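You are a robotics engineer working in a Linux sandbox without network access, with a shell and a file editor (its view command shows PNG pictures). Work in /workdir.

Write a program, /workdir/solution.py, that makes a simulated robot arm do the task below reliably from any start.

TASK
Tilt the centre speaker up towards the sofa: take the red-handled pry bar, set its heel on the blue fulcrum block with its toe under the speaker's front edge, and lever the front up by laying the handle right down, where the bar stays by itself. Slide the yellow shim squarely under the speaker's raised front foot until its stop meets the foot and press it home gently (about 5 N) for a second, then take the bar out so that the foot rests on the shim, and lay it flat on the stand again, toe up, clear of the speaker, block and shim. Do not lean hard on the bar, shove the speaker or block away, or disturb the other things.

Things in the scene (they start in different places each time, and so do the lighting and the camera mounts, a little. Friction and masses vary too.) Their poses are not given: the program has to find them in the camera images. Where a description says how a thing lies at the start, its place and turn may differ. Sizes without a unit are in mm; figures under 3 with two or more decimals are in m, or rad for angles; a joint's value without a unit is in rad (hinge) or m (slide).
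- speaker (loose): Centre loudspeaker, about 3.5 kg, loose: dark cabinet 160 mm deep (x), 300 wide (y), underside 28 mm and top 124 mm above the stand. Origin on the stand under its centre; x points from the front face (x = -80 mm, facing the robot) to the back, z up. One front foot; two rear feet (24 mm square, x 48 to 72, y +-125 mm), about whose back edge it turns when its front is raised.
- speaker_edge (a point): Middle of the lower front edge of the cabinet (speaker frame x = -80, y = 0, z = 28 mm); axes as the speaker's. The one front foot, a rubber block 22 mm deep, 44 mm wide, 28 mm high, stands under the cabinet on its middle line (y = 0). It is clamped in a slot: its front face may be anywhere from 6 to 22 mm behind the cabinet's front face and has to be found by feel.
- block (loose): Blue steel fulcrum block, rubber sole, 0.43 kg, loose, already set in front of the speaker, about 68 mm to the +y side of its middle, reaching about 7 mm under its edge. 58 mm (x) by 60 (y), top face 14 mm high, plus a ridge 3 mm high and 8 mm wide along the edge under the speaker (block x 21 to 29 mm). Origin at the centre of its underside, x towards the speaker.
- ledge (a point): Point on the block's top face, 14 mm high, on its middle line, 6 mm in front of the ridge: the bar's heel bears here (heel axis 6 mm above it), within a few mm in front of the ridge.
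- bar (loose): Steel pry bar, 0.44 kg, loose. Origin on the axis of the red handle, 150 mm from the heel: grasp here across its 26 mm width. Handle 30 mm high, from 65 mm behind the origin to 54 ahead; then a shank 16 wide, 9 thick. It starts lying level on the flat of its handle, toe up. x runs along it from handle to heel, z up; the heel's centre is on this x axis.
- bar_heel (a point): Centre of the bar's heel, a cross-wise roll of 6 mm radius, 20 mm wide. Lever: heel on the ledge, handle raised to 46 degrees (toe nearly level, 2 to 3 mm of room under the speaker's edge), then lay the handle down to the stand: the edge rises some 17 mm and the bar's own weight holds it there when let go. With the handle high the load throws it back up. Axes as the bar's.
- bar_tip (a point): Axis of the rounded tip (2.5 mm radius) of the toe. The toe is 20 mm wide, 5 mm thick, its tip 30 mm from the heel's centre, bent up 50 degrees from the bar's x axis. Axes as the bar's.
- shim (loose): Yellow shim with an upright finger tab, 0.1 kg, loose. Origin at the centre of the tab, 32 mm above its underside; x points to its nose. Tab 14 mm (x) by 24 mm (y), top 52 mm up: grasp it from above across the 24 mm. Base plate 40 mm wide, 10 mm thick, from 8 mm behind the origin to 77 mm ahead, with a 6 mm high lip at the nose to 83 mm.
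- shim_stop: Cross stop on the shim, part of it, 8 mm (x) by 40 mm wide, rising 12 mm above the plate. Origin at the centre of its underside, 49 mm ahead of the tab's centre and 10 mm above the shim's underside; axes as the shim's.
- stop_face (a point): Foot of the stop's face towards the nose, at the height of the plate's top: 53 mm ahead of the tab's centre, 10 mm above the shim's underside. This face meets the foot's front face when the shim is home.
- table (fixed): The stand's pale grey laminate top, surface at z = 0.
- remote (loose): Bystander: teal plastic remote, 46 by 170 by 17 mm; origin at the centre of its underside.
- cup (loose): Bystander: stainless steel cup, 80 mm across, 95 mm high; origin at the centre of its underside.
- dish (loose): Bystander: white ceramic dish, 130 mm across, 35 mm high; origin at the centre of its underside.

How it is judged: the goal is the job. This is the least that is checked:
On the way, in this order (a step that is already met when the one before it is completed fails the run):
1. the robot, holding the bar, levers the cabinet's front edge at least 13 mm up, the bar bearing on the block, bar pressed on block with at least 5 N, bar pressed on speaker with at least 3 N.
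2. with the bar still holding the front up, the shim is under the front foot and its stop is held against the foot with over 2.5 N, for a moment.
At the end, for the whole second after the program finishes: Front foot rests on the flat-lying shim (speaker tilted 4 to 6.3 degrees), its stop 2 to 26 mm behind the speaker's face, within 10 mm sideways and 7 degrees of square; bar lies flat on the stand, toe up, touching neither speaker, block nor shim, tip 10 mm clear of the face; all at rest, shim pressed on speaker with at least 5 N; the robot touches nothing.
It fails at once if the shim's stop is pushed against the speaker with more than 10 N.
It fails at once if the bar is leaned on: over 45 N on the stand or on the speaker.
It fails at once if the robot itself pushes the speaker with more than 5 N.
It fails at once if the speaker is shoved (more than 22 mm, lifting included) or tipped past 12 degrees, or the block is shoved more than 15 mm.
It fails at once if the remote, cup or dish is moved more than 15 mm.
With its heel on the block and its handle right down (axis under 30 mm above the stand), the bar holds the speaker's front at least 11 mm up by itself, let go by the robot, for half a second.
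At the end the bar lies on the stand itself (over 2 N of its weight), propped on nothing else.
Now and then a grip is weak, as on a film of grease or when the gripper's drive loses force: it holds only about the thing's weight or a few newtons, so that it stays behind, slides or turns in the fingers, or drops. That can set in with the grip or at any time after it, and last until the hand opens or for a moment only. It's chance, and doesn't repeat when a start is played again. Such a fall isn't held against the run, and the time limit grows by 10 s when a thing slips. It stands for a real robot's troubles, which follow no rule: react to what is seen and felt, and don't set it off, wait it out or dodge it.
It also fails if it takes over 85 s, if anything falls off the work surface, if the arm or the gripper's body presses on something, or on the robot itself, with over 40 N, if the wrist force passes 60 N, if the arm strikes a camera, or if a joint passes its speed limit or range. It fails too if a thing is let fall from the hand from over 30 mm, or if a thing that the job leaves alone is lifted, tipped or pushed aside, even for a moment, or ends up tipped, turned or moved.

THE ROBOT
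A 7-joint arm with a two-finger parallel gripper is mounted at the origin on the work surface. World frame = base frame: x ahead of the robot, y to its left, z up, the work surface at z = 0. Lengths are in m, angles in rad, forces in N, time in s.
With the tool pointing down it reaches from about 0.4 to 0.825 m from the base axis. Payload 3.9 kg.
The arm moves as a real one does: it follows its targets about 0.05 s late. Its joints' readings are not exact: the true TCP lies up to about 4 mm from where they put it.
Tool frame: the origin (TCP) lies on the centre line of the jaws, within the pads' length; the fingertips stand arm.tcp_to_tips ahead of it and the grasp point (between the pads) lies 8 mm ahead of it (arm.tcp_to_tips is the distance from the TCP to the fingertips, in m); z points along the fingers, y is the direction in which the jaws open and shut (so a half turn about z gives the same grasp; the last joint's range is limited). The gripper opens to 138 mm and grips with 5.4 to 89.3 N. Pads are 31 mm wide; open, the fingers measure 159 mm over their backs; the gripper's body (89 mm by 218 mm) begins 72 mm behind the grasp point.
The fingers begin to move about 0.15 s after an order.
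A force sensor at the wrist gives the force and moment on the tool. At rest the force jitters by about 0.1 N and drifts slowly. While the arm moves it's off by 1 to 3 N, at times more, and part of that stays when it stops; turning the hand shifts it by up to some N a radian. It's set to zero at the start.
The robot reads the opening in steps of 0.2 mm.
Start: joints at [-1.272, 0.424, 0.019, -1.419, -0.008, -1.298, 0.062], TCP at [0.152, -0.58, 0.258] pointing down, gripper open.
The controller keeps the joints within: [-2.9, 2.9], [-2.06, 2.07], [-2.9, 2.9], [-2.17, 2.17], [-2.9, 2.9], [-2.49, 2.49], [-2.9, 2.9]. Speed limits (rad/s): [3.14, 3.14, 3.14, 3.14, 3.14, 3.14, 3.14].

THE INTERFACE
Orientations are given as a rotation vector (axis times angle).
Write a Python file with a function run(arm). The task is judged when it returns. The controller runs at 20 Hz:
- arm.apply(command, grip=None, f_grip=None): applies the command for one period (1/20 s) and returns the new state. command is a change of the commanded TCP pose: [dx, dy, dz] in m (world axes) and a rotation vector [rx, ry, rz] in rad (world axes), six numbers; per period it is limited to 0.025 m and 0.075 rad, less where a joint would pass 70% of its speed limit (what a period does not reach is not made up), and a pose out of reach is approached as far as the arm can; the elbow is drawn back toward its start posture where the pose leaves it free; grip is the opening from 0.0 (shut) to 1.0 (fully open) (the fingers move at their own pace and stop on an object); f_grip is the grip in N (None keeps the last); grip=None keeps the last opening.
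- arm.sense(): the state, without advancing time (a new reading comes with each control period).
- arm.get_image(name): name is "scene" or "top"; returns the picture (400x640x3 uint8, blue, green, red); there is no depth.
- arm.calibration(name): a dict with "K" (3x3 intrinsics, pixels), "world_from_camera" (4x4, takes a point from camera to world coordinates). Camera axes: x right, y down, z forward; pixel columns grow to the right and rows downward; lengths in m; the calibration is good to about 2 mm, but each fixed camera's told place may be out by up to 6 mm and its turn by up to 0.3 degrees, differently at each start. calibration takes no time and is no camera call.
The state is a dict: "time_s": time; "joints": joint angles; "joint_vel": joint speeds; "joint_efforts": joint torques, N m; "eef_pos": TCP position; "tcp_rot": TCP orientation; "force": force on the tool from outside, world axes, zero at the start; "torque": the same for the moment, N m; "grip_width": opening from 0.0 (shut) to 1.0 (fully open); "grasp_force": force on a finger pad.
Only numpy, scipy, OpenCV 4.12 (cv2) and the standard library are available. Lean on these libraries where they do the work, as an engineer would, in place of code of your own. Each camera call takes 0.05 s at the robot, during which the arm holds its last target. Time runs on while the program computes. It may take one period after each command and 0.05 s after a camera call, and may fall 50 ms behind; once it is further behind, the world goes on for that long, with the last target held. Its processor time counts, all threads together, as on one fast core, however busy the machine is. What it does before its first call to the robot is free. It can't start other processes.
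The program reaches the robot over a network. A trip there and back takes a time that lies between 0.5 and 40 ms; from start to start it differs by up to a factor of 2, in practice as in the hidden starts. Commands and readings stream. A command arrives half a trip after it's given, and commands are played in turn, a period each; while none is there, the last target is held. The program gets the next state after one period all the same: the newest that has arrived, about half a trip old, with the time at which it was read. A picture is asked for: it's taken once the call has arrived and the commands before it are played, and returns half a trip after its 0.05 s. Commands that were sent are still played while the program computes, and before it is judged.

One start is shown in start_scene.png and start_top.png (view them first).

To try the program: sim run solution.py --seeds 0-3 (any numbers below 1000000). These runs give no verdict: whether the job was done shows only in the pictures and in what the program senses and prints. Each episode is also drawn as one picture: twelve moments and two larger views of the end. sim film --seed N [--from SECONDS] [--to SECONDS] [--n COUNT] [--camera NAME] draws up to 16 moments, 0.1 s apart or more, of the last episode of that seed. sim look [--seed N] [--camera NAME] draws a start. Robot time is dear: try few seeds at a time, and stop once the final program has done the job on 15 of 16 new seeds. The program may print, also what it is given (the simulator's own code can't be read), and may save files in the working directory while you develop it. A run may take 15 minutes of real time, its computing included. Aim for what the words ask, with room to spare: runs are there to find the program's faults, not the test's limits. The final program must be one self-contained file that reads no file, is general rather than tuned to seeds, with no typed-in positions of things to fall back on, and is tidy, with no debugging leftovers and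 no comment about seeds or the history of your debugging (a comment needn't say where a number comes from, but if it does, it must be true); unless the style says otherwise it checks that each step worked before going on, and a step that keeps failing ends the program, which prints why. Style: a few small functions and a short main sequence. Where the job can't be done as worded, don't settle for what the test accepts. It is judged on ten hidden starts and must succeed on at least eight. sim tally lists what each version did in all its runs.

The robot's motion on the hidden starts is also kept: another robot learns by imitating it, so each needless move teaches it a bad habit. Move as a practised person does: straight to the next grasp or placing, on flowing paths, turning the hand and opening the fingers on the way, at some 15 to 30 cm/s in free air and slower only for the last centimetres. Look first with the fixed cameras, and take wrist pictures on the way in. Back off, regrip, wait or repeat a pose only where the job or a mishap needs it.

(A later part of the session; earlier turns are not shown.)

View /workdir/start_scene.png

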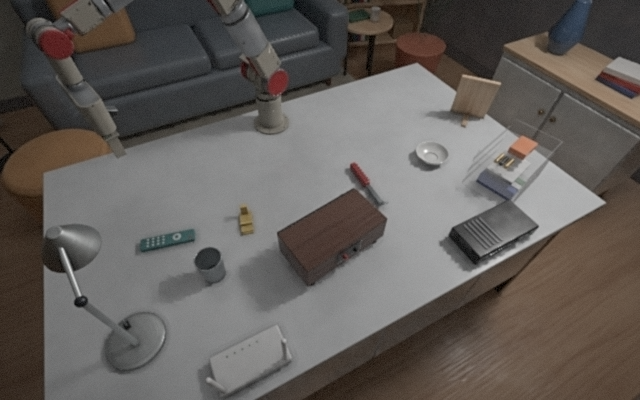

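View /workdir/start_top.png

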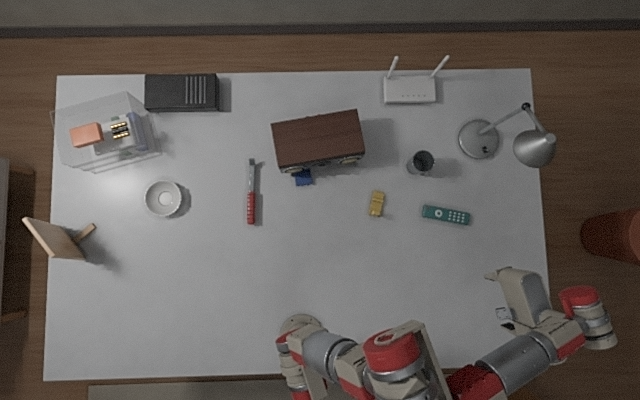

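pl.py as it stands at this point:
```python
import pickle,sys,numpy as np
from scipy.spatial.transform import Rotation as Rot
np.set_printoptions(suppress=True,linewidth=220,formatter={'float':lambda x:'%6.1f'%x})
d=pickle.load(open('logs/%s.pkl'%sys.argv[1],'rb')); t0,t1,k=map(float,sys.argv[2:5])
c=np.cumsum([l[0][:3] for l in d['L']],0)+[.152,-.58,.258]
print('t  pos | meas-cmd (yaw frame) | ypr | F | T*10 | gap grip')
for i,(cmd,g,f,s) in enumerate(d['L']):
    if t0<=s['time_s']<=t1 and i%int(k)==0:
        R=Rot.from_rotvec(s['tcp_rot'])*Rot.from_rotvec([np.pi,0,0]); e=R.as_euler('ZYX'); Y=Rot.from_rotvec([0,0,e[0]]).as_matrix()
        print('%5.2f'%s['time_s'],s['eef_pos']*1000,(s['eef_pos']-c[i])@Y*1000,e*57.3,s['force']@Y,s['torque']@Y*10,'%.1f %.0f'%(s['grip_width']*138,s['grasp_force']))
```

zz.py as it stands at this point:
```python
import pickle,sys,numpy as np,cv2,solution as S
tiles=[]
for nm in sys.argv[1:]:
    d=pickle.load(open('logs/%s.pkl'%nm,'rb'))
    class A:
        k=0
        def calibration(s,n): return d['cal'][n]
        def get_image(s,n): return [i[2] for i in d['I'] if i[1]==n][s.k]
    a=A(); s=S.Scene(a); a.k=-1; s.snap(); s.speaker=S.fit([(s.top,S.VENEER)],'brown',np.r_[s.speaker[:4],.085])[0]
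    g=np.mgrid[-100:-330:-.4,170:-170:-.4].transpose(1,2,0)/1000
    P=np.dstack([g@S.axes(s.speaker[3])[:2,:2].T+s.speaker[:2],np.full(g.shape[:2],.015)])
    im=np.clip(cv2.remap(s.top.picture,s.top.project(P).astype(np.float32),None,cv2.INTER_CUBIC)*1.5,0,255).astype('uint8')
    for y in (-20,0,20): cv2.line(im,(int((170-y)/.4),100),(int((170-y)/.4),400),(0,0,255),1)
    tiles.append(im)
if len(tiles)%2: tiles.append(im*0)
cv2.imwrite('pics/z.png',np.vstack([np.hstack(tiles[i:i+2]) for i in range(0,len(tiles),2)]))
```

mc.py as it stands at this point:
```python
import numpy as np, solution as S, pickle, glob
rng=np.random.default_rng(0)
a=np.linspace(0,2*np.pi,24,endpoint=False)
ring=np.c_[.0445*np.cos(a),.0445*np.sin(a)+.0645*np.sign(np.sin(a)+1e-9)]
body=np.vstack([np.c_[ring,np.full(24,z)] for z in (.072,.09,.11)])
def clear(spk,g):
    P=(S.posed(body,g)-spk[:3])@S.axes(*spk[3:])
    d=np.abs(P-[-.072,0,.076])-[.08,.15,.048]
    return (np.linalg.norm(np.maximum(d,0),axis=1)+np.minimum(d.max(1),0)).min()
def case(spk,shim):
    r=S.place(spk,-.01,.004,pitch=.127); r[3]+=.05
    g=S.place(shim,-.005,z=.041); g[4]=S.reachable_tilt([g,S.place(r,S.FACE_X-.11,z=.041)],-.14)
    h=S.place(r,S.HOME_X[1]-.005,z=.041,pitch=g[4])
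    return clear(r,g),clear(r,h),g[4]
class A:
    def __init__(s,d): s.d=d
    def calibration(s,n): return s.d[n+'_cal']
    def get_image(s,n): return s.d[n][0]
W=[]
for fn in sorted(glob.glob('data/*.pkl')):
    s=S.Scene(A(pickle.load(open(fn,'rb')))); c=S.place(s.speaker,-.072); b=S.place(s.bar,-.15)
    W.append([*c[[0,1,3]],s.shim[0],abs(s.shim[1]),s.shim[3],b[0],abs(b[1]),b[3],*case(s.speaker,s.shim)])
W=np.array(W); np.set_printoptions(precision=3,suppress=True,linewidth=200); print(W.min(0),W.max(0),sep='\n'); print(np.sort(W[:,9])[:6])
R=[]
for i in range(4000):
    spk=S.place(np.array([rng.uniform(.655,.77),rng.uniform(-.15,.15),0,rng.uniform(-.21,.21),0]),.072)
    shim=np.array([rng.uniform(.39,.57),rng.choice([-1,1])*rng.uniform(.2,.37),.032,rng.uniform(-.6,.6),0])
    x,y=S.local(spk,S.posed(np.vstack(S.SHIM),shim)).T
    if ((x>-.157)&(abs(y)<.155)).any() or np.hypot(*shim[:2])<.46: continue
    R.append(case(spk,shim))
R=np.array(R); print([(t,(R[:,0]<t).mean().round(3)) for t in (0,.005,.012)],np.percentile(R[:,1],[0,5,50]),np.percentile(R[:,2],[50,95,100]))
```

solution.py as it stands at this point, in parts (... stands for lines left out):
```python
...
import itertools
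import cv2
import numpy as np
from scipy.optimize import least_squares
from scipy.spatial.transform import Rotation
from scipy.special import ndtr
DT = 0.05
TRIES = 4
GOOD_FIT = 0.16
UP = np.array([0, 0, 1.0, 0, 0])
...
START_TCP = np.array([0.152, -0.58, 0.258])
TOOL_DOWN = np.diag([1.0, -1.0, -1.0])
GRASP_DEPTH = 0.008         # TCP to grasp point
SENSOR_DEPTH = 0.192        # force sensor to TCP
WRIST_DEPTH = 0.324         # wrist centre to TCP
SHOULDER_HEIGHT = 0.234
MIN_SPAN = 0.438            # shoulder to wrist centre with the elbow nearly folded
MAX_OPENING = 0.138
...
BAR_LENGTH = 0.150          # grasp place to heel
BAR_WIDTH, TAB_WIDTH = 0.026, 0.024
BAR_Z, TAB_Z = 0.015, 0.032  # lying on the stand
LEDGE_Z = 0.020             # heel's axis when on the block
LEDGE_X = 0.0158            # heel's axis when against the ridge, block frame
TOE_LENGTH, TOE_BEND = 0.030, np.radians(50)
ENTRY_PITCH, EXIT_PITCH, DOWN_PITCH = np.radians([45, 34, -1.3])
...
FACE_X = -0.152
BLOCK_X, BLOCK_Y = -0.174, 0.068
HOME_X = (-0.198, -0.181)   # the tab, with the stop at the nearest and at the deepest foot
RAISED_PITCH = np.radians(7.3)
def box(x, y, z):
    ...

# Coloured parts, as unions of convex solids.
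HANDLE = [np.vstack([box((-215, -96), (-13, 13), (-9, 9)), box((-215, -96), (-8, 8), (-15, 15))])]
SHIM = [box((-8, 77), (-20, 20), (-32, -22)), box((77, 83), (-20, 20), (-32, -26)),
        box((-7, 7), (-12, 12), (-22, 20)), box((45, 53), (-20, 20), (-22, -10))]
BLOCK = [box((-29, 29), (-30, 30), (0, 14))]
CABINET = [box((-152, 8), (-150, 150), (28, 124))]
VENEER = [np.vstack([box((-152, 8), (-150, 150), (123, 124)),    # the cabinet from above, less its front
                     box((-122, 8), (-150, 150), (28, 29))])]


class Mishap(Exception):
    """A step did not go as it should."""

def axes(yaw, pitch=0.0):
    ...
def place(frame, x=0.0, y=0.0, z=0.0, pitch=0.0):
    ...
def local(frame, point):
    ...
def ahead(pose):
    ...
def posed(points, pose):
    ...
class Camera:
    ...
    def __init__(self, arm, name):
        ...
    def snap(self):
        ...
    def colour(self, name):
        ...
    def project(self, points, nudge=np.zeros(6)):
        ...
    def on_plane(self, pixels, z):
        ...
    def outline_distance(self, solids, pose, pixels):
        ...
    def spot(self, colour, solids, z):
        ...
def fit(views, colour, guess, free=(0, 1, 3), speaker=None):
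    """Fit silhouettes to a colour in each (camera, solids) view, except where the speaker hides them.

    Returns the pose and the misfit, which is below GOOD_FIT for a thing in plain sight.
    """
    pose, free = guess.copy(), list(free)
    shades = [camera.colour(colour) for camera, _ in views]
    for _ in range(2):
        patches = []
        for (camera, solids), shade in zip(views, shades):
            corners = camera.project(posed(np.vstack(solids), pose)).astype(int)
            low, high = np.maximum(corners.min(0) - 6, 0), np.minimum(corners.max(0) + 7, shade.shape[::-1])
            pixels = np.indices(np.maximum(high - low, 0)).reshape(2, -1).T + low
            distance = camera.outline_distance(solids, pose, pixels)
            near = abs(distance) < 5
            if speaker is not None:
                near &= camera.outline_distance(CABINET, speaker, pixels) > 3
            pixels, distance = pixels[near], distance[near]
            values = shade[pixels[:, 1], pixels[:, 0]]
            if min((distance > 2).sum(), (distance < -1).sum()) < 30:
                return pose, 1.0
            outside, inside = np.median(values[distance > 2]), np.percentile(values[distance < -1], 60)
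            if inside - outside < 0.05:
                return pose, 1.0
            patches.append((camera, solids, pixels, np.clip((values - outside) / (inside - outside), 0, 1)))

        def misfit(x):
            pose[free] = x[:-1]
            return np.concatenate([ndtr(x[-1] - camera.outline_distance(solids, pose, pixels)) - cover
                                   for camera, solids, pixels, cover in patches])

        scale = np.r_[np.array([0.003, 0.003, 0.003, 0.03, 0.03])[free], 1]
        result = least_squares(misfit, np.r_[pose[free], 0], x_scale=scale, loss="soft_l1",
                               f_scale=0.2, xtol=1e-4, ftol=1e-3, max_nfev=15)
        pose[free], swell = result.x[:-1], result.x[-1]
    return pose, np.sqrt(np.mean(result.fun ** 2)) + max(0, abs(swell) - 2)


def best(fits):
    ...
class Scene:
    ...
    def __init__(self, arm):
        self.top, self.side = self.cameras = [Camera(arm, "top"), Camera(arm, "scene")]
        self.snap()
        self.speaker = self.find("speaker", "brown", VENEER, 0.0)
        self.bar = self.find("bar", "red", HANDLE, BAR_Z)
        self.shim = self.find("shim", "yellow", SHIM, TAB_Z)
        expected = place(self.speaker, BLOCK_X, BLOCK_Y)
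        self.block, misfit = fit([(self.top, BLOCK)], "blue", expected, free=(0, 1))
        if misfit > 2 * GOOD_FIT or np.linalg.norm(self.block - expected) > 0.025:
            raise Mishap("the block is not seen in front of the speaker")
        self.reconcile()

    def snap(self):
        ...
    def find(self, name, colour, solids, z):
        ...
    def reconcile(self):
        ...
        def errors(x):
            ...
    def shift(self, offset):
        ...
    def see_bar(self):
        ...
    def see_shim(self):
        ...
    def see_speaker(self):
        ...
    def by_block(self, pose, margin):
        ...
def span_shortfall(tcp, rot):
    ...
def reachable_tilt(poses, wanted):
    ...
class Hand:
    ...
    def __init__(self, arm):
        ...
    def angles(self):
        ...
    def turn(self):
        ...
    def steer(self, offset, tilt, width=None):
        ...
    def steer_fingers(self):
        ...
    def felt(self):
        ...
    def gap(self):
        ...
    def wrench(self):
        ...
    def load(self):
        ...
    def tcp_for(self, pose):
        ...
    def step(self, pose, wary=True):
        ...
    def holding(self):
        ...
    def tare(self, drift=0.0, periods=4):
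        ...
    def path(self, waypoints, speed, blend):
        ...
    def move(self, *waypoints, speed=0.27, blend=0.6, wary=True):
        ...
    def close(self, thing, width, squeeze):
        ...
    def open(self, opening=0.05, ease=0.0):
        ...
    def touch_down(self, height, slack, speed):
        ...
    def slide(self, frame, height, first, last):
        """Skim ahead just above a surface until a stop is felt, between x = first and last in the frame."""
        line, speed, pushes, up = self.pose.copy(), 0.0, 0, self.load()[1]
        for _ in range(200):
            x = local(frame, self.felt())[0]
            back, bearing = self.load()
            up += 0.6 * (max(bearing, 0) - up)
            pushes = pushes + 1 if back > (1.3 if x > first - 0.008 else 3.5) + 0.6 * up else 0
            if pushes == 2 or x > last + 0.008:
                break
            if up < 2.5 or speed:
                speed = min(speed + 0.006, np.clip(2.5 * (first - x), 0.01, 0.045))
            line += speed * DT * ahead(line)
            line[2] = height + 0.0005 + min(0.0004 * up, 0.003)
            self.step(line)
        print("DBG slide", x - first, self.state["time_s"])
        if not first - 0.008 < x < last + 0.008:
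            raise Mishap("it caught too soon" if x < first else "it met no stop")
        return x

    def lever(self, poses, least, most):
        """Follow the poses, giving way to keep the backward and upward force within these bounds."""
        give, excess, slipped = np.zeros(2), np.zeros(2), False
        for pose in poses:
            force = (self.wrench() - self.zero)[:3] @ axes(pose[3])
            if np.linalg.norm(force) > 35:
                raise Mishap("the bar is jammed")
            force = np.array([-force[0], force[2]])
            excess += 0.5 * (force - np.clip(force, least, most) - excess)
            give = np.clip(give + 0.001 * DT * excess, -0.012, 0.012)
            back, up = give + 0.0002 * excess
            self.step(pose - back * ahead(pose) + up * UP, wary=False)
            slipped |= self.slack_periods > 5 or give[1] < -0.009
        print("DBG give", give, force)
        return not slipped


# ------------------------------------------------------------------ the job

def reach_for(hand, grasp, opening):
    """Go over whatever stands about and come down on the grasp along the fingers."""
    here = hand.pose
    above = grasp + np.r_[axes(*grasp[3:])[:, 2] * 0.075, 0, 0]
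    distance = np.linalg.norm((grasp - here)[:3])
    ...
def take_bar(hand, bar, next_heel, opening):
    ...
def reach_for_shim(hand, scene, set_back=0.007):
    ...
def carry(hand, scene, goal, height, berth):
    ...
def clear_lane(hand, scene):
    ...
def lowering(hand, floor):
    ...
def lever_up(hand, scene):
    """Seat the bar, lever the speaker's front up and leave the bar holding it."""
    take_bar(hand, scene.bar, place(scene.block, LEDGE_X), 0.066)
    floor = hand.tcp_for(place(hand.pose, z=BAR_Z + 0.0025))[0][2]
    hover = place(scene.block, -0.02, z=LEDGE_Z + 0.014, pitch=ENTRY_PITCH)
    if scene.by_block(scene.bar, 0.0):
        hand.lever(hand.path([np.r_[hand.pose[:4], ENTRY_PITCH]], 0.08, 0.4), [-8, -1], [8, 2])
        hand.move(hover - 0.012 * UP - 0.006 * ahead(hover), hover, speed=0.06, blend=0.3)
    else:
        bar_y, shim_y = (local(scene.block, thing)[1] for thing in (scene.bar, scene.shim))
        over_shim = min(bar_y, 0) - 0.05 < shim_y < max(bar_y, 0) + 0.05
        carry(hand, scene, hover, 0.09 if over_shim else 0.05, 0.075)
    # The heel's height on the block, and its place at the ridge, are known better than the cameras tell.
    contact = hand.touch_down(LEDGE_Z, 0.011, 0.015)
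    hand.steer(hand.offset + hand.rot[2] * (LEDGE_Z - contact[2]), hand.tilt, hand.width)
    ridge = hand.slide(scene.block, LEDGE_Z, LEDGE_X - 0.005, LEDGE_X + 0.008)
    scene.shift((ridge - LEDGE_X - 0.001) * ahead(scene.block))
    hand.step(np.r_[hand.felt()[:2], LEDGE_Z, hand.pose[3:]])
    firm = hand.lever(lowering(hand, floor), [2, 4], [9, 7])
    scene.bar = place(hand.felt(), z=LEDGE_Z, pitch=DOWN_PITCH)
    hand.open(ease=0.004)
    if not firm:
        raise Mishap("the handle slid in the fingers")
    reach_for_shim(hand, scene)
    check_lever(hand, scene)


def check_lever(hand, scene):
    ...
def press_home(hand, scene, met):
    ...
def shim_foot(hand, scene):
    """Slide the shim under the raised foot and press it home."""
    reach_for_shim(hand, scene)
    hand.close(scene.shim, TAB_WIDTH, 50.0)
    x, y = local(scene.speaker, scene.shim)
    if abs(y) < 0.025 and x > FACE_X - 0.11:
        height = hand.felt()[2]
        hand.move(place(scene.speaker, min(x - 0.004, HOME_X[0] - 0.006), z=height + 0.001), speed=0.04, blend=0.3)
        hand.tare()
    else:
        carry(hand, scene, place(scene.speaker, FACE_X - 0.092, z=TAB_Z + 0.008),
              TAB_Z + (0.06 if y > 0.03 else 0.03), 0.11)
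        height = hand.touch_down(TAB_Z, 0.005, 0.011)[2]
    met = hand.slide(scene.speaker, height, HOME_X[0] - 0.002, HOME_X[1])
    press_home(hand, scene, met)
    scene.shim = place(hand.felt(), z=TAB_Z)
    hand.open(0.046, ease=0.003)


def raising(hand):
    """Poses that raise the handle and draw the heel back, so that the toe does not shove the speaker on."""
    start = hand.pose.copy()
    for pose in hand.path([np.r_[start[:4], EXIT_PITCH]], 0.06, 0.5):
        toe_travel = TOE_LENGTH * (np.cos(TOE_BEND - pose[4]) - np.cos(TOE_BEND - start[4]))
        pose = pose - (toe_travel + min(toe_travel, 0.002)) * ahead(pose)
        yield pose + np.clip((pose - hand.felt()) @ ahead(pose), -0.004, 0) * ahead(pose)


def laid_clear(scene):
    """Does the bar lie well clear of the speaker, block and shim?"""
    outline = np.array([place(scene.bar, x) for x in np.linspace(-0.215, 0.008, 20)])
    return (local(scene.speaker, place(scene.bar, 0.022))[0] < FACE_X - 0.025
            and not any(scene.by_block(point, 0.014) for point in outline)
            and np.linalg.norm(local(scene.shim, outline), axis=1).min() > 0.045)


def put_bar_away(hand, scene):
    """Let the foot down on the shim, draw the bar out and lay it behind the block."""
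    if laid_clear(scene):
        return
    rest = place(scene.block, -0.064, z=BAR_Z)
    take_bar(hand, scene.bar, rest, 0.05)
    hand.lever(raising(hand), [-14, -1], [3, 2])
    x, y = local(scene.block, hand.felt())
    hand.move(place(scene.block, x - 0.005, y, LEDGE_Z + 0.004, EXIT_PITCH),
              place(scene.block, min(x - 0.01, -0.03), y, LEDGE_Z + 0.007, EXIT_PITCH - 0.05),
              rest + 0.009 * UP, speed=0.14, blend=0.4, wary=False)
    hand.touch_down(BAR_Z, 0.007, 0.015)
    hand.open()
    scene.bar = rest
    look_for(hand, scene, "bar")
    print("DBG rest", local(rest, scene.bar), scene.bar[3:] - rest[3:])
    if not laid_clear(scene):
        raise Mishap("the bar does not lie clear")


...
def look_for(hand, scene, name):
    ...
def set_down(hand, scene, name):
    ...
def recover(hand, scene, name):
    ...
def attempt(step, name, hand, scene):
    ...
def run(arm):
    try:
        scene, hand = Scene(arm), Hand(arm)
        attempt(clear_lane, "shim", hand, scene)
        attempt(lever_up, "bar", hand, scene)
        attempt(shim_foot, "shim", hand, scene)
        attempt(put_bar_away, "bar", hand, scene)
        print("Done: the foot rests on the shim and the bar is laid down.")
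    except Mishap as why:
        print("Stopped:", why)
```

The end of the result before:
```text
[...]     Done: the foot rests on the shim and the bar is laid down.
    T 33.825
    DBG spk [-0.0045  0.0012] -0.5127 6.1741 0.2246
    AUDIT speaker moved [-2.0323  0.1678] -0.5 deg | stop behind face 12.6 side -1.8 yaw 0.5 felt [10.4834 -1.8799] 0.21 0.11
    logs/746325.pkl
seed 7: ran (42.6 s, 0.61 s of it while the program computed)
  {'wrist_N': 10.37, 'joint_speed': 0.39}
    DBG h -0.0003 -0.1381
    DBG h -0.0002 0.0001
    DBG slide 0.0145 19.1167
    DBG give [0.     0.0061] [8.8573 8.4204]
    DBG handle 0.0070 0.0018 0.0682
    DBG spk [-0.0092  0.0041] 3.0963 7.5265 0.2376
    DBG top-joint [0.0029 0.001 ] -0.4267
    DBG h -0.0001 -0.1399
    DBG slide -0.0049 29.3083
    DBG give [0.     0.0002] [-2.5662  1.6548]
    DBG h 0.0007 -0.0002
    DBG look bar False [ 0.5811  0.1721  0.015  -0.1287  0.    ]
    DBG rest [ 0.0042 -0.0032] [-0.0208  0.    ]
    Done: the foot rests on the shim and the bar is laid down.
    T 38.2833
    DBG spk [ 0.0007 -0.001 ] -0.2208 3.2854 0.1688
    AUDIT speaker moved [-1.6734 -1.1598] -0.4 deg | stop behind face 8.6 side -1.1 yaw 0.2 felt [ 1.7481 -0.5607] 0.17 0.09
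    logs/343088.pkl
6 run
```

```bash
cd /workdir; python3 pl.py 343088 15.6 19.4 2 | cut -c1-140; python3 pl.py 619717 8.6 13 2; python3 zz.py 343088 619717 581672 693522
```

View /workdir/pics/z.png

```text
t  pos | meas-cmd (yaw frame) | ypr | F | T*10 | gap grip
15.67 [ 517.2  182.8  134.2] [   1.1   -1.4   -2.2] [  -6.6   45.0   -0.1] [  -1.0    0.2   -0.9] [   0.3  -12.1    0.2] 25.8 70
15.77 [ 517.2  182.8  134.2] [   1.1   -1.4   -2.3] [  -6.6   45.0   -0.2] [  -1.0    0.1   -0.7] [   0.1  -12.1    0.2] 25.8 70
15.87 [ 517.2  182.9  134.2] [   1.1   -1.2   -2.3] [  -6.7   45.0   -0.2] [  -1.0    0.5   -0.8] [   0.2  -13.1    0.2] 25.8 70
15.97 [ 517.2  183.2  134.2] [   1.0   -1.0   -2.2] [  -6.8   45.0   -0.3] [  -0.5    0.1   -1.4] [   0.2  -14.7    0.1] 25.8 70
16.07 [ 517.1  183.2  134.2] [   1.0   -0.9   -2.1] [  -6.8   45.0   -0.4] [  -0.1    0.2   -1.7] [  -0.2  -15.6    0.1] 25.8 70
16.17 [ 517.2  182.9  134.2] [   1.1   -1.3   -2.0] [  -6.6   45.0   -0.2] [  -0.5    0.8   -1.5] [   0.5  -15.6    0.1] 25.8 70
16.27 [ 517.3  182.3  134.4] [   1.2   -1.8   -1.6] [  -6.4   45.1    0.0] [  -0.0    1.0   -2.9] [   0.5  -15.2   -0.0] 25.8 70
16.37 [ 517.3  181.7  134.5] [   0.4   -2.4   -1.3] [  -6.0   45.1    0.2] [   0.0   -0.0   -2.9] [  -0.2  -15.6    0.5] 25.8 70
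16.47 [ 516.5  182.2  135.0] [  -2.6   -2.0   -0.7] [  -6.1   45.2    0.0] [  -1.3   -0.1   -4.1] [   0.0  -14.2    0.2] 25.8 70
16.57 [ 519.1  183.3  136.8] [  -3.4   -0.7    1.7] [  -6.0   45.1    0.0] [  -0.5    0.9   -3.2] [   0.3  -13.6    0.1] 25.8 70
16.67 [ 523.4  184.5  136.6] [  -3.6    1.1    1.5] [  -5.9   45.0    0.0] [  -0.4    1.0   -4.1] [   0.3  -14.3    0.1] 25.8 70
16.77 [ 527.9  185.6  135.8] [  -3.7    2.6    0.7] [  -5.8   45.0    0.0] [  -0.4    0.4   -5.5] [   0.4  -14.4   -0.0] 25.8 70
16.87 [ 532.2  186.3  135.2] [  -3.9    3.7    0.1] [  -5.7   45.0    0.0] [  -0.3   -0.1   -5.0] [   0.3  -14.3   -0.1] 25.8 70
16.97 [ 536.2  186.4  134.8] [  -3.4    4.3   -0.2] [  -5.6   45.0    0.1] [  -1.0    1.5   -4.6] [   0.8  -14.0   -0.5] 25.8 70
17.07 [ 540.0  183.9  134.6] [  -2.0    2.2   -0.5] [  -5.8   45.0    0.1] [  -0.6    1.1   -4.5] [   0.7  -13.9   -0.2] 25.8 70
17.17 [ 542.9  181.2  134.6] [  -0.4   -0.2   -0.5] [  -6.2   45.0   -0.0] [  -0.3   -0.2   -3.6] [   0.4  -14.3    0.1] 25.8 70
17.27 [ 544.8  178.9  134.7] [   0.8   -2.3   -0.7] [  -6.4   45.0   -0.1] [  -0.2    0.1   -4.6] [   0.2  -14.4    0.1] 25.8 70
17.37 [ 546.5  176.9  134.8] [   1.7   -4.1   -0.5] [  -6.6   45.0   -0.1] [  -0.4    0.3   -3.8] [   0.3  -14.3    0.1] 25.8 70
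17.47 [ 547.7  175.7  134.7] [   2.1   -5.1   -0.4] [  -7.0   45.0   -0.3] [  -0.0   -1.4   -5.0] [  -0.9  -14.7    1.1] 25.8 70
17.57 [ 548.1  177.7  134.5] [   1.3   -3.1   -0.4] [  -7.0   45.0   -0.3] [  -0.5    0.8   -4.7] [   0.4  -14.3   -0.1] 25.8 70
17.67 [ 548.7  178.6  134.5] [   0.7   -2.1   -0.6] [  -7.0   45.0   -0.4] [  -0.6    0.7   -4.0] [   0.3  -14.0   -0.1] 25.8 70
17.77 [ 549.5  179.5  134.7] [   0.3   -1.1   -0.3] [  -6.7   45.0   -0.3] [  -0.5    0.8   -4.4] [   0.4  -14.1    0.0] 25.8 70
17.87 [ 550.2  180.0  134.5] [  -0.0   -0.6   -0.4] [  -6.5   45.0   -0.2] [  -0.9    0.5   -4.8] [   0.0  -13.6   -0.0] 25.8 70
17.97 [ 551.0  180.3  134.5] [  -0.2   -0.2   -0.5] [  -6.4   45.0   -0.2] [  -0.6    0.5   -3.9] [   0.1  -13.3    0.1] 25.8 70
18.07 [ 552.2  180.4  134.6] [  -0.1    0.0   -0.7] [  -6.3   45.0   -0.1] [  -0.4    0.6   -4.3] [   0.4  -14.4    0.1] 25.8 70
18.17 [ 553.0  180.5  134.7] [  -0.2    0.2   -0.4] [  -6.3   45.0   -0.1] [  -0.9    0.8   -4.3] [   0.3  -14.1    0.0] 25.8 70
18.27 [ 553.6  180.5  134.7] [  -0.7    0.3   -0.4] [  -6.2   45.1   -0.1] [  -1.4   -0.1   -3.9] [  -0.2  -12.3    0.2] 25.8 70
18.37 [ 554.1  180.6  135.0] [  -1.2    0.4   -0.2] [  -6.1   45.2   -0.1] [  -2.8    0.1   -3.5] [  -0.5   -9.7    0.3] 25.8 70
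18.47 [ 554.7  180.8  135.4] [  -1.6    0.7   -0.1] [  -6.1   45.2   -0.1] [  -3.5   -0.2   -2.9] [  -1.2   -7.7    0.5] 25.8 70
18.57 [ 556.0  181.3  135.4] [  -1.4    1.4   -0.2] [  -6.0   45.1   -0.1] [  -3.2   -0.0   -3.1] [  -1.0   -8.3    0.4] 25.8 70
18.67 [ 556.9  181.8  135.6] [  -1.6    1.9   -0.1] [  -6.0   45.1   -0.1] [  -2.8   -0.3   -2.9] [  -1.7   -7.4    0.5] 25.8 70
18.77 [ 557.8  182.2  135.5] [  -1.6    2.5   -0.3] [  -6.0   45.1   -0.1] [  -2.9   -0.5   -2.7] [  -1.7   -7.5    0.5] 25.8 70
18.87 [ 558.9  182.5  135.5] [  -1.6    2.9   -0.4] [  -5.9   45.0   -0.0] [  -2.6    0.4   -2.1] [  -1.3   -7.6   -0.1] 25.8 70
18.97 [ 560.4  181.5  135.5] [  -0.9    2.0   -0.5] [  -5.6   45.0    0.3] [  -2.7   -0.2   -3.0] [   0.2   -8.1    0.1] 25.8 70
19.07 [ 561.6  180.5  135.5] [  -0.7    1.2   -0.0] [  -5.3   45.0    0.6] [  -3.0    0.5   -2.7] [   1.5   -6.4    0.4] 25.8 70
19.17 [ 562.0  181.1  135.6] [   0.4   -1.1    1.3] [  -5.6   45.2    0.6] [  -2.9    0.2   -1.5] [   0.6   -4.4    0.3] 25.8 70
19.27 [ 562.1  182.3  135.1] [   1.5    0.2    1.9] [  -6.3   45.1    0.2] [  -4.4   -1.2    4.5] [  -1.0    2.5    1.3] 25.8 70
19.37 [ 559.8  183.0  132.0] [   2.0    0.6    0.2] [  -6.6   44.4   -0.2] [  -4.2   -0.7    8.8] [  -2.0    2.0    1.0] 25.8 70
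t  pos | meas-cmd (yaw frame) | ypr | F | T*10 | gap grip
 8.63 [ 518.1   81.6  134.1] [   0.7   -1.2   -1.7] [   1.7   45.1   -0.2] [  -0.2    0.0   -2.1] [  -0.2  -14.9    0.1] 25.8 70
 8.73 [ 518.1   81.7  134.1] [   0.6   -1.2   -1.7] [   1.6   45.1   -0.2] [   0.0   -0.2   -2.2] [  -1.1  -15.8   -0.0] 25.8 70
 8.83 [ 518.0   81.5  134.1] [  -0.3   -1.3   -1.6] [   1.7   45.1   -0.2] [   0.1   -0.2   -2.2] [  -0.7  -16.4    0.1] 25.8 70
 8.93 [ 517.2   82.1  135.0] [  -3.2   -0.7   -0.4] [   1.8   45.4   -0.1] [  -1.6   -1.0   -3.3] [  -1.0  -12.5    0.5] 25.8 70
 9.03 [ 519.9   83.1  135.0] [  -3.8    0.2   -0.3] [   2.0   45.4    0.0] [  -1.3    1.0   -3.7] [   0.0  -11.8   -0.2] 25.8 70
 9.13 [ 524.7   83.9  134.7] [  -3.4    0.9   -0.3] [   2.0   45.3    0.1] [  -1.3    0.2   -4.2] [   0.3  -12.4   -0.3] 25.8 70
 9.23 [ 529.5   83.7  134.7] [  -3.0    0.5   -0.5] [   2.0   45.3    0.0] [  -1.7    0.3   -3.3] [   0.3  -11.7   -0.1] 25.8 70
 9.33 [ 534.7   83.5  134.5] [  -2.1    0.2   -0.7] [   1.9   45.2   -0.1] [  -1.4   -0.9   -3.7] [   0.0  -13.4   -0.1] 25.8 70
 9.43 [ 538.2   83.8  134.9] [  -1.7    0.3   -0.3] [   2.1   45.2   -0.0] [  -2.6    0.0   -2.1] [   0.1  -10.7   -0.0] 26.0 34
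 9.53 [ 539.8   83.8  134.8] [   0.9    0.2   -0.5] [   2.1   45.2    0.0] [  -2.0   -0.1   -2.3] [   0.3  -12.1   -0.0] 26.0 12
 9.63 [ 538.9   83.7  134.0] [   5.9    0.0   -1.6] [   2.2   45.2    0.0] [   1.0    0.2    0.4] [   0.2  -14.3    0.1] 26.0 12
 9.73 [ 530.2   83.1  131.2] [   9.1   -0.3   -5.1] [   2.2   45.4    0.1] [   1.4   -0.5   -2.7] [   0.6  -17.2   -0.3] 26.0 12
 9.83 [ 516.3   81.2  131.6] [   9.6   -1.8   -4.2] [   2.1   45.2    0.1] [  -1.0   -1.4   -3.5] [  -0.6  -13.3    0.7] 26.0 12
 9.93 [ 502.2   80.9  128.9] [   9.0   -1.7   -2.2] [   2.0   43.6    0.0] [  -1.6   -0.9   -2.3] [   0.3  -12.4   -0.1] 26.0 12
10.03 [ 489.5   80.7  122.5] [   8.4   -1.4    0.5] [   2.0   40.0    0.0] [  -1.5    1.5   -4.6] [   0.2  -11.8    0.0] 26.0 12
10.13 [ 478.1   80.6  113.3] [   7.8   -1.1    2.4] [   2.0   35.0    0.0] [  -1.8    0.5   -3.8] [   0.1  -10.8   -0.1] 26.0 12
10.23 [ 467.7   80.6  102.5] [   7.1   -0.8    3.5] [   2.1   29.9    0.0] [  -0.7   -2.0   -4.1] [   0.1   -9.1   -0.1] 26.0 12
10.33 [ 458.2   80.5   90.7] [   6.4   -0.6    4.2] [   2.1   24.7   -0.0] [  -2.2   -1.6   -4.0] [   0.1   -7.3   -0.1] 26.0 12
10.43 [ 449.9   80.4   78.2] [   5.8   -0.4    4.8] [   2.1   19.6    0.0] [  -3.3   -0.8   -5.4] [   0.1   -5.4   -0.1] 26.0 12
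10.53 [ 442.5   80.7   65.1] [   4.9    0.1    5.1] [   2.1   14.4    0.1] [  -1.3    0.1   -3.6] [   0.2   -3.5    0.1] 26.0 12
10.63 [ 436.1   81.3   51.5] [   3.8    0.9    5.2] [   2.0    9.4    0.1] [  -2.3   -0.5   -6.0] [   0.1   -1.5   -0.0] 26.0 12
10.73 [ 430.6   81.9   38.9] [   1.7    1.7    3.5] [   2.1    4.8    0.1] [  -0.3   -0.1   -6.7] [  -0.4    0.2    0.0] 26.0 12
10.83 [ 425.4   84.2   30.7] [  -2.0    4.1    0.4] [   2.5    2.2   -0.0] [  -2.3    0.8   -6.2] [  -0.2    0.7   -0.1] 26.0 12
10.93 [ 424.4   84.0   27.7] [  -2.8    4.0   -1.7] [   2.9    1.2   -0.1] [  -1.1   -0.8   -4.8] [  -0.7    1.3   -0.1] 26.0 12
11.03 [ 427.2   82.7   28.0] [  -0.2    2.6   -1.3] [   2.4    0.6   -0.1] [  -0.7   -0.1   -4.7] [   0.2    0.8   -0.1] 26.0 12
11.13 [ 427.8   81.5   28.6] [   0.4    1.3   -0.7] [   2.2    0.4   -0.0] [  -0.9    0.0   -1.0] [   0.1    0.1   -0.0] 30.5 0
11.23 [ 429.7   81.0   29.3] [   2.3    0.7   -0.0] [   2.1   -0.0    0.0] [  -1.2   -0.2    0.0] [   0.1   -0.1   -0.0] 53.5 0
11.33 [ 429.7   80.5   29.3] [   2.3    0.3   -0.2] [   2.0   -0.1    0.0] [  -1.2   -0.0   -0.7] [   0.1    0.1   -0.0] 64.4 0
11.43 [ 429.4   80.2   29.8] [   2.0   -0.0   -1.7] [   2.0   -0.1    0.0] [  -0.9    0.2   -0.8] [   0.2   -0.0   -0.0] 65.8 0
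11.53 [ 427.0   79.5   33.3] [  -0.5   -0.7   -5.8] [   1.9    0.1   -0.0] [  -1.3    0.7   -1.0] [   0.3   -0.3    0.1] 66.0 0
11.63 [ 421.4   77.7   43.4] [  -6.2   -2.2  -11.2] [   1.9    0.9   -0.1] [  -1.1   -1.1   -1.4] [   0.2    0.2    0.0] 66.0 0
11.73 [ 421.0   76.9   62.4] [  -6.7   -3.0  -14.8] [   1.7    1.0   -0.1] [  -0.3    0.8   -2.4] [   0.1   -0.0   -0.0] 66.0 0
11.83 [ 423.2   76.7   87.2] [  -4.5   -3.3  -15.4] [   1.5    0.6    0.1] [  -0.6    0.2   -1.8] [   0.1   -0.2   -0.0] 66.0 0
11.93 [ 424.5   77.1  111.9] [  -3.2   -3.0  -12.6] [   1.5    0.4    0.1] [   1.5    0.5    0.9] [   0.2   -0.2    0.0] 66.0 0
12.03 [ 424.6   77.7  130.8] [  -3.2   -2.4   -8.4] [   1.6    0.3    0.1] [  -0.4   -0.3    0.1] [   0.1    0.0   -0.0] 66.0 0
12.13 [ 424.5   78.5  141.7] [  -3.3   -1.5   -4.5] [   1.7    0.3    0.1] [  -0.2    0.2    1.2] [   0.2    0.3    0.0] 66.0 0
12.23 [ 425.3   79.8  145.9] [  -2.5   -0.3   -2.0] [   1.9    0.3    0.1] [  -1.3   -0.5    0.6] [   0.2   -0.1   -0.0] 66.0 0
12.55 [ 427.6   80.1  147.7] [  -0.1   -0.0   -0.3] [   2.0    0.1    0.0] [  -1.3   -0.3   -0.4] [   0.1   -0.0    0.0] 66.0 0
12.65 [ 427.8   80.0  147.7] [   0.0   -0.2    1.3] [   1.9    0.1    0.0] [  -1.0   -0.1   -0.6] [   0.2    0.1   -0.0] 66.0 0
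12.75 [ 428.1   79.6  147.0] [   0.3   -0.6    6.1] [   1.9    0.1   -0.0] [  -1.1   -0.7    0.5] [   0.1    0.2    0.1] 66.0 0
12.85 [ 433.7   80.6  139.8] [   6.0    0.2   10.3] [   1.8   -0.7    0.1] [  -1.1   -0.5    0.3] [   0.3   -0.2   -0.0] 66.0 0
12.95 [ 433.3   80.5  124.9] [   5.5    0.0   12.2] [   1.7   -0.6    0.0] [   0.7    0.8    0.6] [   0.2    0.1   -0.1] 66.0 0
```

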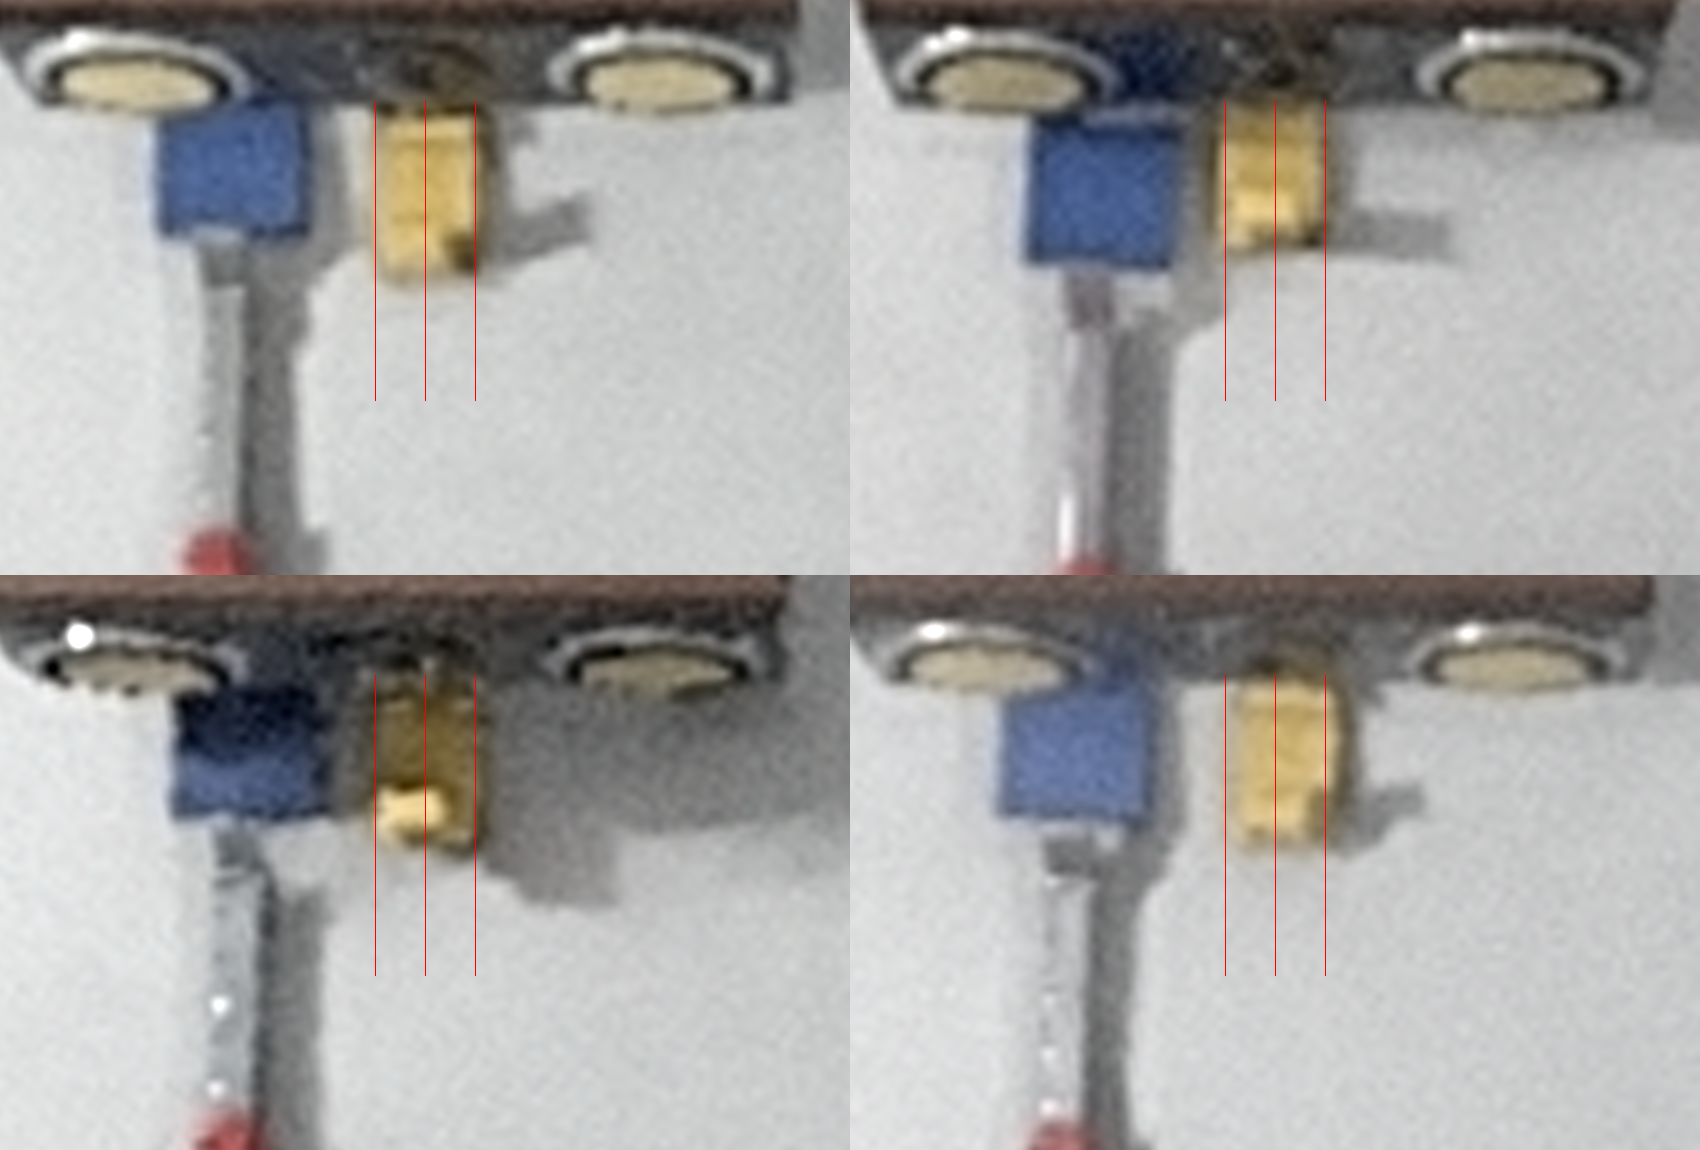

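```bash
cd /workdir; cat > disp.py <<'E'
import pickle,sys,numpy as np,cv2,glob,os
from solution import *
np.set_printoptions(precision=1,suppress=True,linewidth=200)
class A:
    k=0
    def __init__(s,d): s.d=d
    def calibration(s,n): return s.d['cal'][n]
    def get_image(s,n): return [i[2] for i in s.d['I'] if i[1]==n][s.k]
for fn in sorted(glob.glob('logs/*.pkl'),key=os.path.getmtime)[-int(sys.argv[1]):]:
    a=A(pickle.load(open(fn,'rb'))); s=Scene(a); sp0=s.speaker
    def blk(sp): return fit([(s.top,BLOCK)],'blue',s.block,speaker=place(sp,-.008,pitch=sp[4]),free=(0,1))
    b0,m0=blk(sp0); a.k=-1; s.snap()
    sp=fit([(s.top,VENEER)],'brown',np.r_[sp0[:4],.085])[0]; b,m=blk(sp)
    print(fn,'block0 vs used',local(s.block,b0)*1000,'block moved',local(b0,b)*1000,'%.2f %.2f'%(m0,m),'speaker centre',local(place(sp0,-.072),place(sp,-.072))*1000,'%.1f deg'%np.degrees(sp-sp0)[3])
E
python3 disp.py 12
```

```text
logs/375126.pkl block0 vs used [-0.7  0.3] block moved [-6.  -0.1] 0.06 0.07 speaker centre [-7.6  1.5] 1.8 deg
logs/550186.pkl block0 vs used [1.6 0.6] block moved [-8.3  0.5] 0.06 0.06 speaker centre [-9.5  0.6] 2.4 deg
logs/581672.pkl block0 vs used [1.5 0.1] block moved [-7.1  1. ] 0.06 0.08 speaker centre [-9.9  0.7] 2.1 deg
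logs/710854.pkl block0 vs used [0.3 0.6] block moved [-2.6 -0. ] 0.05 0.06 speaker centre [2.8 2. ] 0.2 deg
logs/450674.pkl block0 vs used [1.2 0.2] block moved [ 4.6 -0.5] 0.06 0.20 speaker centre [-2.6  0.4] 2.1 deg
logs/693522.pkl block0 vs used [0.5 0.7] block moved [-5.   0.5] 0.06 0.06 speaker centre [-9.7  1.2] 2.2 deg
logs/474658.pkl block0 vs used [-1.3  0.8] block moved [-6.8  0.1] 0.06 0.07 speaker centre [-8.5  0.8] 1.7 deg
logs/489420.pkl block0 vs used [0.9 0.9] block moved [-7.6  0.2] 0.06 0.06 speaker centre [-9.8  0.7] 2.3 deg
logs/385686.pkl block0 vs used [-0.1  0.8] block moved [-8.1  0.6] 0.06 0.06 speaker centre [-4.8  0.4] 1.6 deg
logs/619717.pkl block0 vs used [-1.6  0.6] block moved [-7.   0.6] 0.05 0.05 speaker centre [-5.5  0.4] 1.7 deg
logs/746325.pkl block0 vs used [2.1 0.7] block moved [-7.3  1.5] 0.05 0.07 speaker centre [-8.6  0.9] 2.2 deg
logs/343088.pkl block0 vs used [-0.8  0.2] block moved [1.  1.8] 0.05 0.07 speaker centre [-7.9  1.1] 2.3 deg
```

```bash
cd /workdir; python3 - <<'E'
exec(open('ed0.py').read())
rep("box((-152, 8), (-150, 150), (123, 124))","box((-148, 8), (-150, 150), (123, 124))")
rep('''fit([(self.top, BLOCK)], "blue", expected, free=(0, 1))''','''fit([(self.top, BLOCK)], "blue", expected, free=(0, 1), speaker=self.speaker)''')
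rep("camera.outline_distance(CABINET, speaker, pixels) > 3","camera.outline_distance(CABINET, speaker, pixels) > 4")
between("        line, speed, pushes, up =","        print(\"DBG slide",'''        line, speed, pushes, bearing = self.pose.copy(), 0.0, 0, [self.load()[1]]
        for _ in range(200):
            x = local(frame, self.felt())[0]
            back, up = self.load()
            bearing.append(0.4 * bearing[-1] + 0.6 * max(up, 0))
            friction = 0.6 * min(bearing[-8:])
            pushes = pushes + 1 if back - friction > (1.2 if x > first - 0.006 else 4.5) else 0
            if pushes == 2 or x > last + 0.008:
                break
            speed = min(speed + 0.004, np.clip(2.5 * (first - x), 0.01, 0.038))
            line += speed * DT * ahead(line)
            line[2] = height + 0.0005 + min(0.0003 * bearing[-1], 0.0012)
            self.step(line)
''')
between("    def lever(self","# ------------------------------------------------------------------ the job",'''    def lever(self, poses, along, up):
        """Follow the poses, giving way to keep the forces on the hand along the bar and upwards in range.

        Returns whether the grip stayed firm.
        """
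        least, most = np.transpose([along, (-1.5, 1.5), up])
        give, excess, firm = np.zeros(3), np.zeros(3), True
        for pose in poses:
            force = (self.wrench() - self.zero)[:3] @ axes(pose[3])
            if np.linalg.norm(force) > 35:
                raise Mishap("the bar is jammed")
            excess += 0.5 * (force - np.clip(force, least, most) - excess)
            give = np.clip(give + 0.001 * DT * excess, -0.012, 0.012)
            self.step(pose + np.r_[axes(pose[3]) @ (give + 0.0002 * excess), 0, 0], wary=False)
            firm &= self.slack_periods <= 5 and give[2] > -0.009
        print("DBG give", give, force)
        return firm


''')
rep("0.08, 0.4), [-8, -1], [8, 2])","0.08, 0.4), along=(-8, 8), up=(-1, 2))")
rep("[2, 4], [9, 7])","along=(-9, -2), up=(4, 7))")
rep("[-14, -1], [3, 2])","along=(-3, 14), up=(-1, 2))")
rep("    # The heel's height on the block, and its place at the ridge, are known better than the cameras tell.\n","")
rep("contact[2]), hand.tilt, hand.width)","contact[2]), hand.tilt, hand.width)    # the true heel")
rep('''    ridge = hand.slide(scene.block, LEDGE_Z, LEDGE_X - 0.005, LEDGE_X + 0.008)
    scene.shift((ridge - LEDGE_X - 0.001) * ahead(scene.block))
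''','''    hand.slide(scene.block, LEDGE_Z, LEDGE_X - 0.003, LEDGE_X + 0.007)
''')
rep("pose = pose - (toe_travel + min(toe_travel, 0.002)) * ahead(pose)","pose = pose - min(1.3 * toe_travel, 0.0045) * ahead(pose)    # by then the foot is nearly down")
rep("HOME_X[0] - 0.002, HOME_X[1])","*HOME_X)")
save()
E
cat > inj.py <<'E'

# ---- development: emulated slips, chosen by start
_PLAN=dict(PLAN)
_ap=_Log.apply
def _phase():
    h=_G.get('hand'); sc=_G.get('scene')
    if not h or not h.width: return None
    import sys
    names=[]; f=sys._getframe()
    while f: names.append(f.f_code.co_name); f=f.f_back
    return names,h,sc
def _apply(s,c,grip=None,f_grip=None):
    if not hasattr(s,'todo'):
        s.todo=list(_PLAN.get('%06d'%(abs(int(s.a.calibration('top')['world_from_camera'][0,3]*1e7))%1000000),[])); s.left=0
    p=_phase()
    if p and s.todo and not s.left:
        names,h,sc=p; step,fn,cond,mode,n=s.todo[0]
        if step in names and fn in names and eval(cond,dict(globals(),h=h,sc=sc,x=local(sc.speaker,h.pose)[0],y=local(sc.speaker,h.pose)[1],deg=np.degrees(h.pose[4]))):
            s.todo.pop(0); s.left=n; s.mode=mode; s.w=h.width; print('INJECT',step,fn,mode,n,h.state['time_s'])
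    if s.left:
        s.left-=1
        if grip>0.05: s.left=0
        else:
            st=dict(s.a.apply(c,grip=(s.w+(.006 if s.mode=='drop' else .0008))/.138 if s.mode!='soft' else 0,f_grip=5.4 if s.mode=='soft' else f_grip))
            s.L.append((np.array(c),grip,f_grip,dict(st))); s.fake=5; st['grasp_force']=f_grip; return st
    st=dict(_ap(s,c,grip,f_grip))
    if getattr(s,'fake',0): s.fake-=1; st['grasp_force']=f_grip
    return st
_Log.apply=_apply
E
cat > goi.sh <<'E'
(cat solution.py wrap.py; echo "PLAN=$2"; cat inj.py) > dev.py; sim run dev.py --seeds $1 | grep -v "printed:" | sed -E 's/([0-9]\.[0-9]{4})[0-9]+/\1/g; s/peaks \(.*\): //'
E
sh goi.sh 2-5 "{'489420':[('lever_up','carry','abs(y-.068)<.1 and deg>25','soft',8),('shim_foot','slide','x>-.205','loose',200)],
'619717':[('lever_up','carry','abs(y-.068)<.15','drop',8),('put_bar_away','lever','deg>8','drop',8)],
'385686':[('lever_up','lever','deg<36','drop',8),('shim_foot','carry','abs(y-.068)<.12','drop',8)],
'474658':[('lever_up','carry','h.pose[2]>.02','drop',8),('shim_foot','carry','abs(y)<.15','soft',200),('put_bar_away','move','deg>25','drop',8)]}"; python3 disp.py 4
```

```text
seed 2: ran (26.17 s, 0.59 s of it while the program computed)
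  {'wrist_N': 23.52, 'joint_speed': 0.42}
    INJECT lever_up carry soft 8 6.1333
    lever_up at 6.8 s: the hand met something on its way
    DBG look bar False [ 0.5178  0.1586  0.015  -0.2001  0.    ]
    lever_up at 11.1 s: the fingers closed on 0 mm, not 26
    DBG look bar False [ 0.4719 -0.021   0.015  -0.4389  0.    ]
    lever_up at 14.8 s: the fingers closed on 30 mm, not 26
    DBG look bar False None
    DBG look bar True [ 0.4739 -0.0182  0.015  -0.4486  0.    ]
    lever_up at 20.9 s: the fingers closed on 30 mm, not 26
    DBG look bar False [ 0.4712 -0.0197  0.015  -0.502   0.    ]
    Stopped: lever_up failed 4 times
    T 22.45
    DBG spk [0.0027 0.    ] 0.1670 -1.0665 0.1523
    AUDIT speaker moved [-9.7537  0.0055] -0.0 deg | stop behind face -79.5 side -177.9 yaw -3.6 felt [ -79.5375 -177.9116] 0.08 0.10
    logs/489420.pkl
seed 3: ran (44.6 s, 0.97 s of it while the program computed)
  {'wrist_N': 16.04, 'joint_speed': 0.47}
    INJECT lever_up carry drop 8 5.2667
    lever_up at 5.9 s: it slipped out of the fingers
    DBG look bar False [0.5782 0.2074 0.015  0.0509 0.    ]
    DBG h -0.0005 -0.0007
    DBG slide 0.0012 13.9667
    DBG give [ 0.     -0.0001  0.0037] [-8.3885 -1.2621  8.4618]
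    DBG handle 0.0029 -0.0025 0.0741
    DBG spk [-0.0118  0.0021] 2.6436 10.9509 0.2337
    DBG top-joint [0.0094 0.0003] -0.6264
    DBG h -0.0001 -0.1404
    shim_foot at 24.0 s: the grip lost its force
    DBG look shim False [0.6287 0.0147 0.032  0.3927 0.    ]
    shim_foot at 28.4 s: the fingers closed on 0 mm, not 24
    DBG look shim False None
    DBG look shim True [ 0.5717  0.0226  0.032  -0.7024  0.    ]
    DBG slide -0.0369 37.0833
    shim_foot at 37.1 s: it caught too soon
    shim_foot at 39.0 s: the fingers closed on 15 mm, not 24
    DBG look shim False [0.5831 0.0072 0.032  0.5773 0.    ]
    Stopped: shim_foot failed 4 times
    T 40.7083
    DBG spk [-0.0097 -0.0005] 0.5288 10.7594 0.2647
    AUDIT speaker moved [3.3707 0.1743] -0.0 deg | stop behind face -28.1 side 16.6 yaw 29.1 felt [-30.095   16.5132] 0.21 0.12
    logs/619717.pkl
seed 4: ran (31.32 s, 1.05 s of it while the program computed)
  {'wrist_N': 47.37, 'joint_speed': 0.35}
    DBG h 0.0025 0.0052
    DBG slide 0.0030 9.3333
    INJECT lever_up lever drop 8 9.8833
    DBG give [0.0013 0.     0.0023] [-4.2451  0.9864  6.8023]
    DBG handle 0.0072 0.0075 0.0652
    DBG spk [-0.0048  0.0052] 2.0489 5.6775 0.1948
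    DBG top-joint [-0.0022 -0.0023] -0.4905
    INJECT shim_foot carry drop 8 16.4417
    shim_foot at 17.1 s: it slipped out of the fingers
    DBG look shim False [0.5369 0.0928 0.032  0.0698 0.    ]
    shim_foot at 19.6 s: the hand met something on its way
    DBG look shim False [0.5424 0.0903 0.032  0.1185 0.    ]
    shim_foot at 22.5 s: the fingers closed on 34 mm, not 24
    DBG look shim False [0.5478 0.0933 0.032  0.0583 0.    ]
    shim_foot at 25.6 s: the fingers closed on 34 mm, not 24
    DBG look shim False [0.5545 0.0976 0.032  0.0887 0.    ]
    Stopped: shim_foot failed 4 times
    T 27.1833
    DBG spk [-0.0008  0.0038] 0.8926 10.3199 0.2817
    AUDIT speaker moved [10.6916  1.3488] 0.2 deg | stop behind face -75.2 side 117.1 yaw 13.2 felt [-72.0952 122.9456] 0.26 0.24
    logs/385686.pkl
seed 5: ran (55.17 s, 0.81 s of it while the program computed)
  {'wrist_N': 12.7, 'joint_speed': 0.45}
    INJECT lever_up carry drop 8 6.2083
    lever_up at 6.9 s: it slipped out of the fingers
    DBG look bar False None
    DBG look bar True [0.4975 0.3594 0.015  0.0295 0.    ]
    lever_up at 13.5 s: the grip lost its force
    DBG h -0.0003 0.0003
    DBG slide 0.0021 19.7833
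    DBG give [-0.0008 -0.0007  0.0047] [-10.306   -0.8873   8.2753]
    DBG handle 0.0027 0.0003 0.0642
    DBG spk [-0.0085  0.0037] 2.4257 9.0696 0.1882
    DBG top-joint [ 0.0044 -0.0009] -0.4713
    INJECT shim_foot carry soft 200 26.9667
    DBG h -0.0001 -0.1403
    DBG slide 0.0012 31.3167
    DBG give [0.     0.     0.0007] [ 4.4538 -0.3173  1.7754]
    INJECT put_bar_away move drop 8 38.5167
    put_bar_away at 39.2 s: it slipped out of the fingers
    DBG look bar False None
    DBG look bar True [ 0.6061  0.1539  0.02   -0.0937 -0.0227]
    DBG give [ 0.      0.0001 -0.001 ] [ 2.903   1.3855 -0.6299]
    DBG h 0.0005 0.0111
    DBG look bar False [ 0.5366  0.1599  0.015  -0.1013  0.    ]
    DBG rest [-0.0035 -0.0026] [-0.0103  0.    ]
    Done: the foot rests on the shim and the bar is laid down.
    T 50.8833
    DBG spk [-0.0059  0.0017] 0.5426 5.5962 0.1669
    AUDIT speaker moved [-4.6759  0.52  ] 0.3 deg | stop behind face 15.6 side 0.4 yaw -0.1 felt [13.44   -0.9902] 0.18 0.11
    logs/474658.pkl
seed 2 drawn, picture: /workdir/pics/film_55_2.png
seed 3 drawn, picture: /workdir/pics/film_55_3.png
seed 4 drawn, picture: /workdir/pics/film_55_4.png
seed 5 drawn, picture: /workdir/pics/film_55_5.png
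4 run
logs/489420.pkl block0 vs used [-0.2  0.3] block moved [ 0.8 -0.2] 0.06 0.06 speaker centre [-9.7  0. ] -0.0 deg
logs/385686.pkl block0 vs used [-0.2  0.2] block moved [ 6.2 -0.7] 0.06 0.22 speaker centre [3.7 2.2] 1.8 deg
logs/619717.pkl block0 vs used [-0.1  0.1] block moved [ 5.2 13.5] 0.05 0.26 speaker centre [1.  0.6] 2.0 deg
logs/474658.pkl block0 vs used [-0.3  0.3] block moved [-7.1 -0.2] 0.06 0.07 speaker centre [-8.7  0.5] 2.2 deg
```

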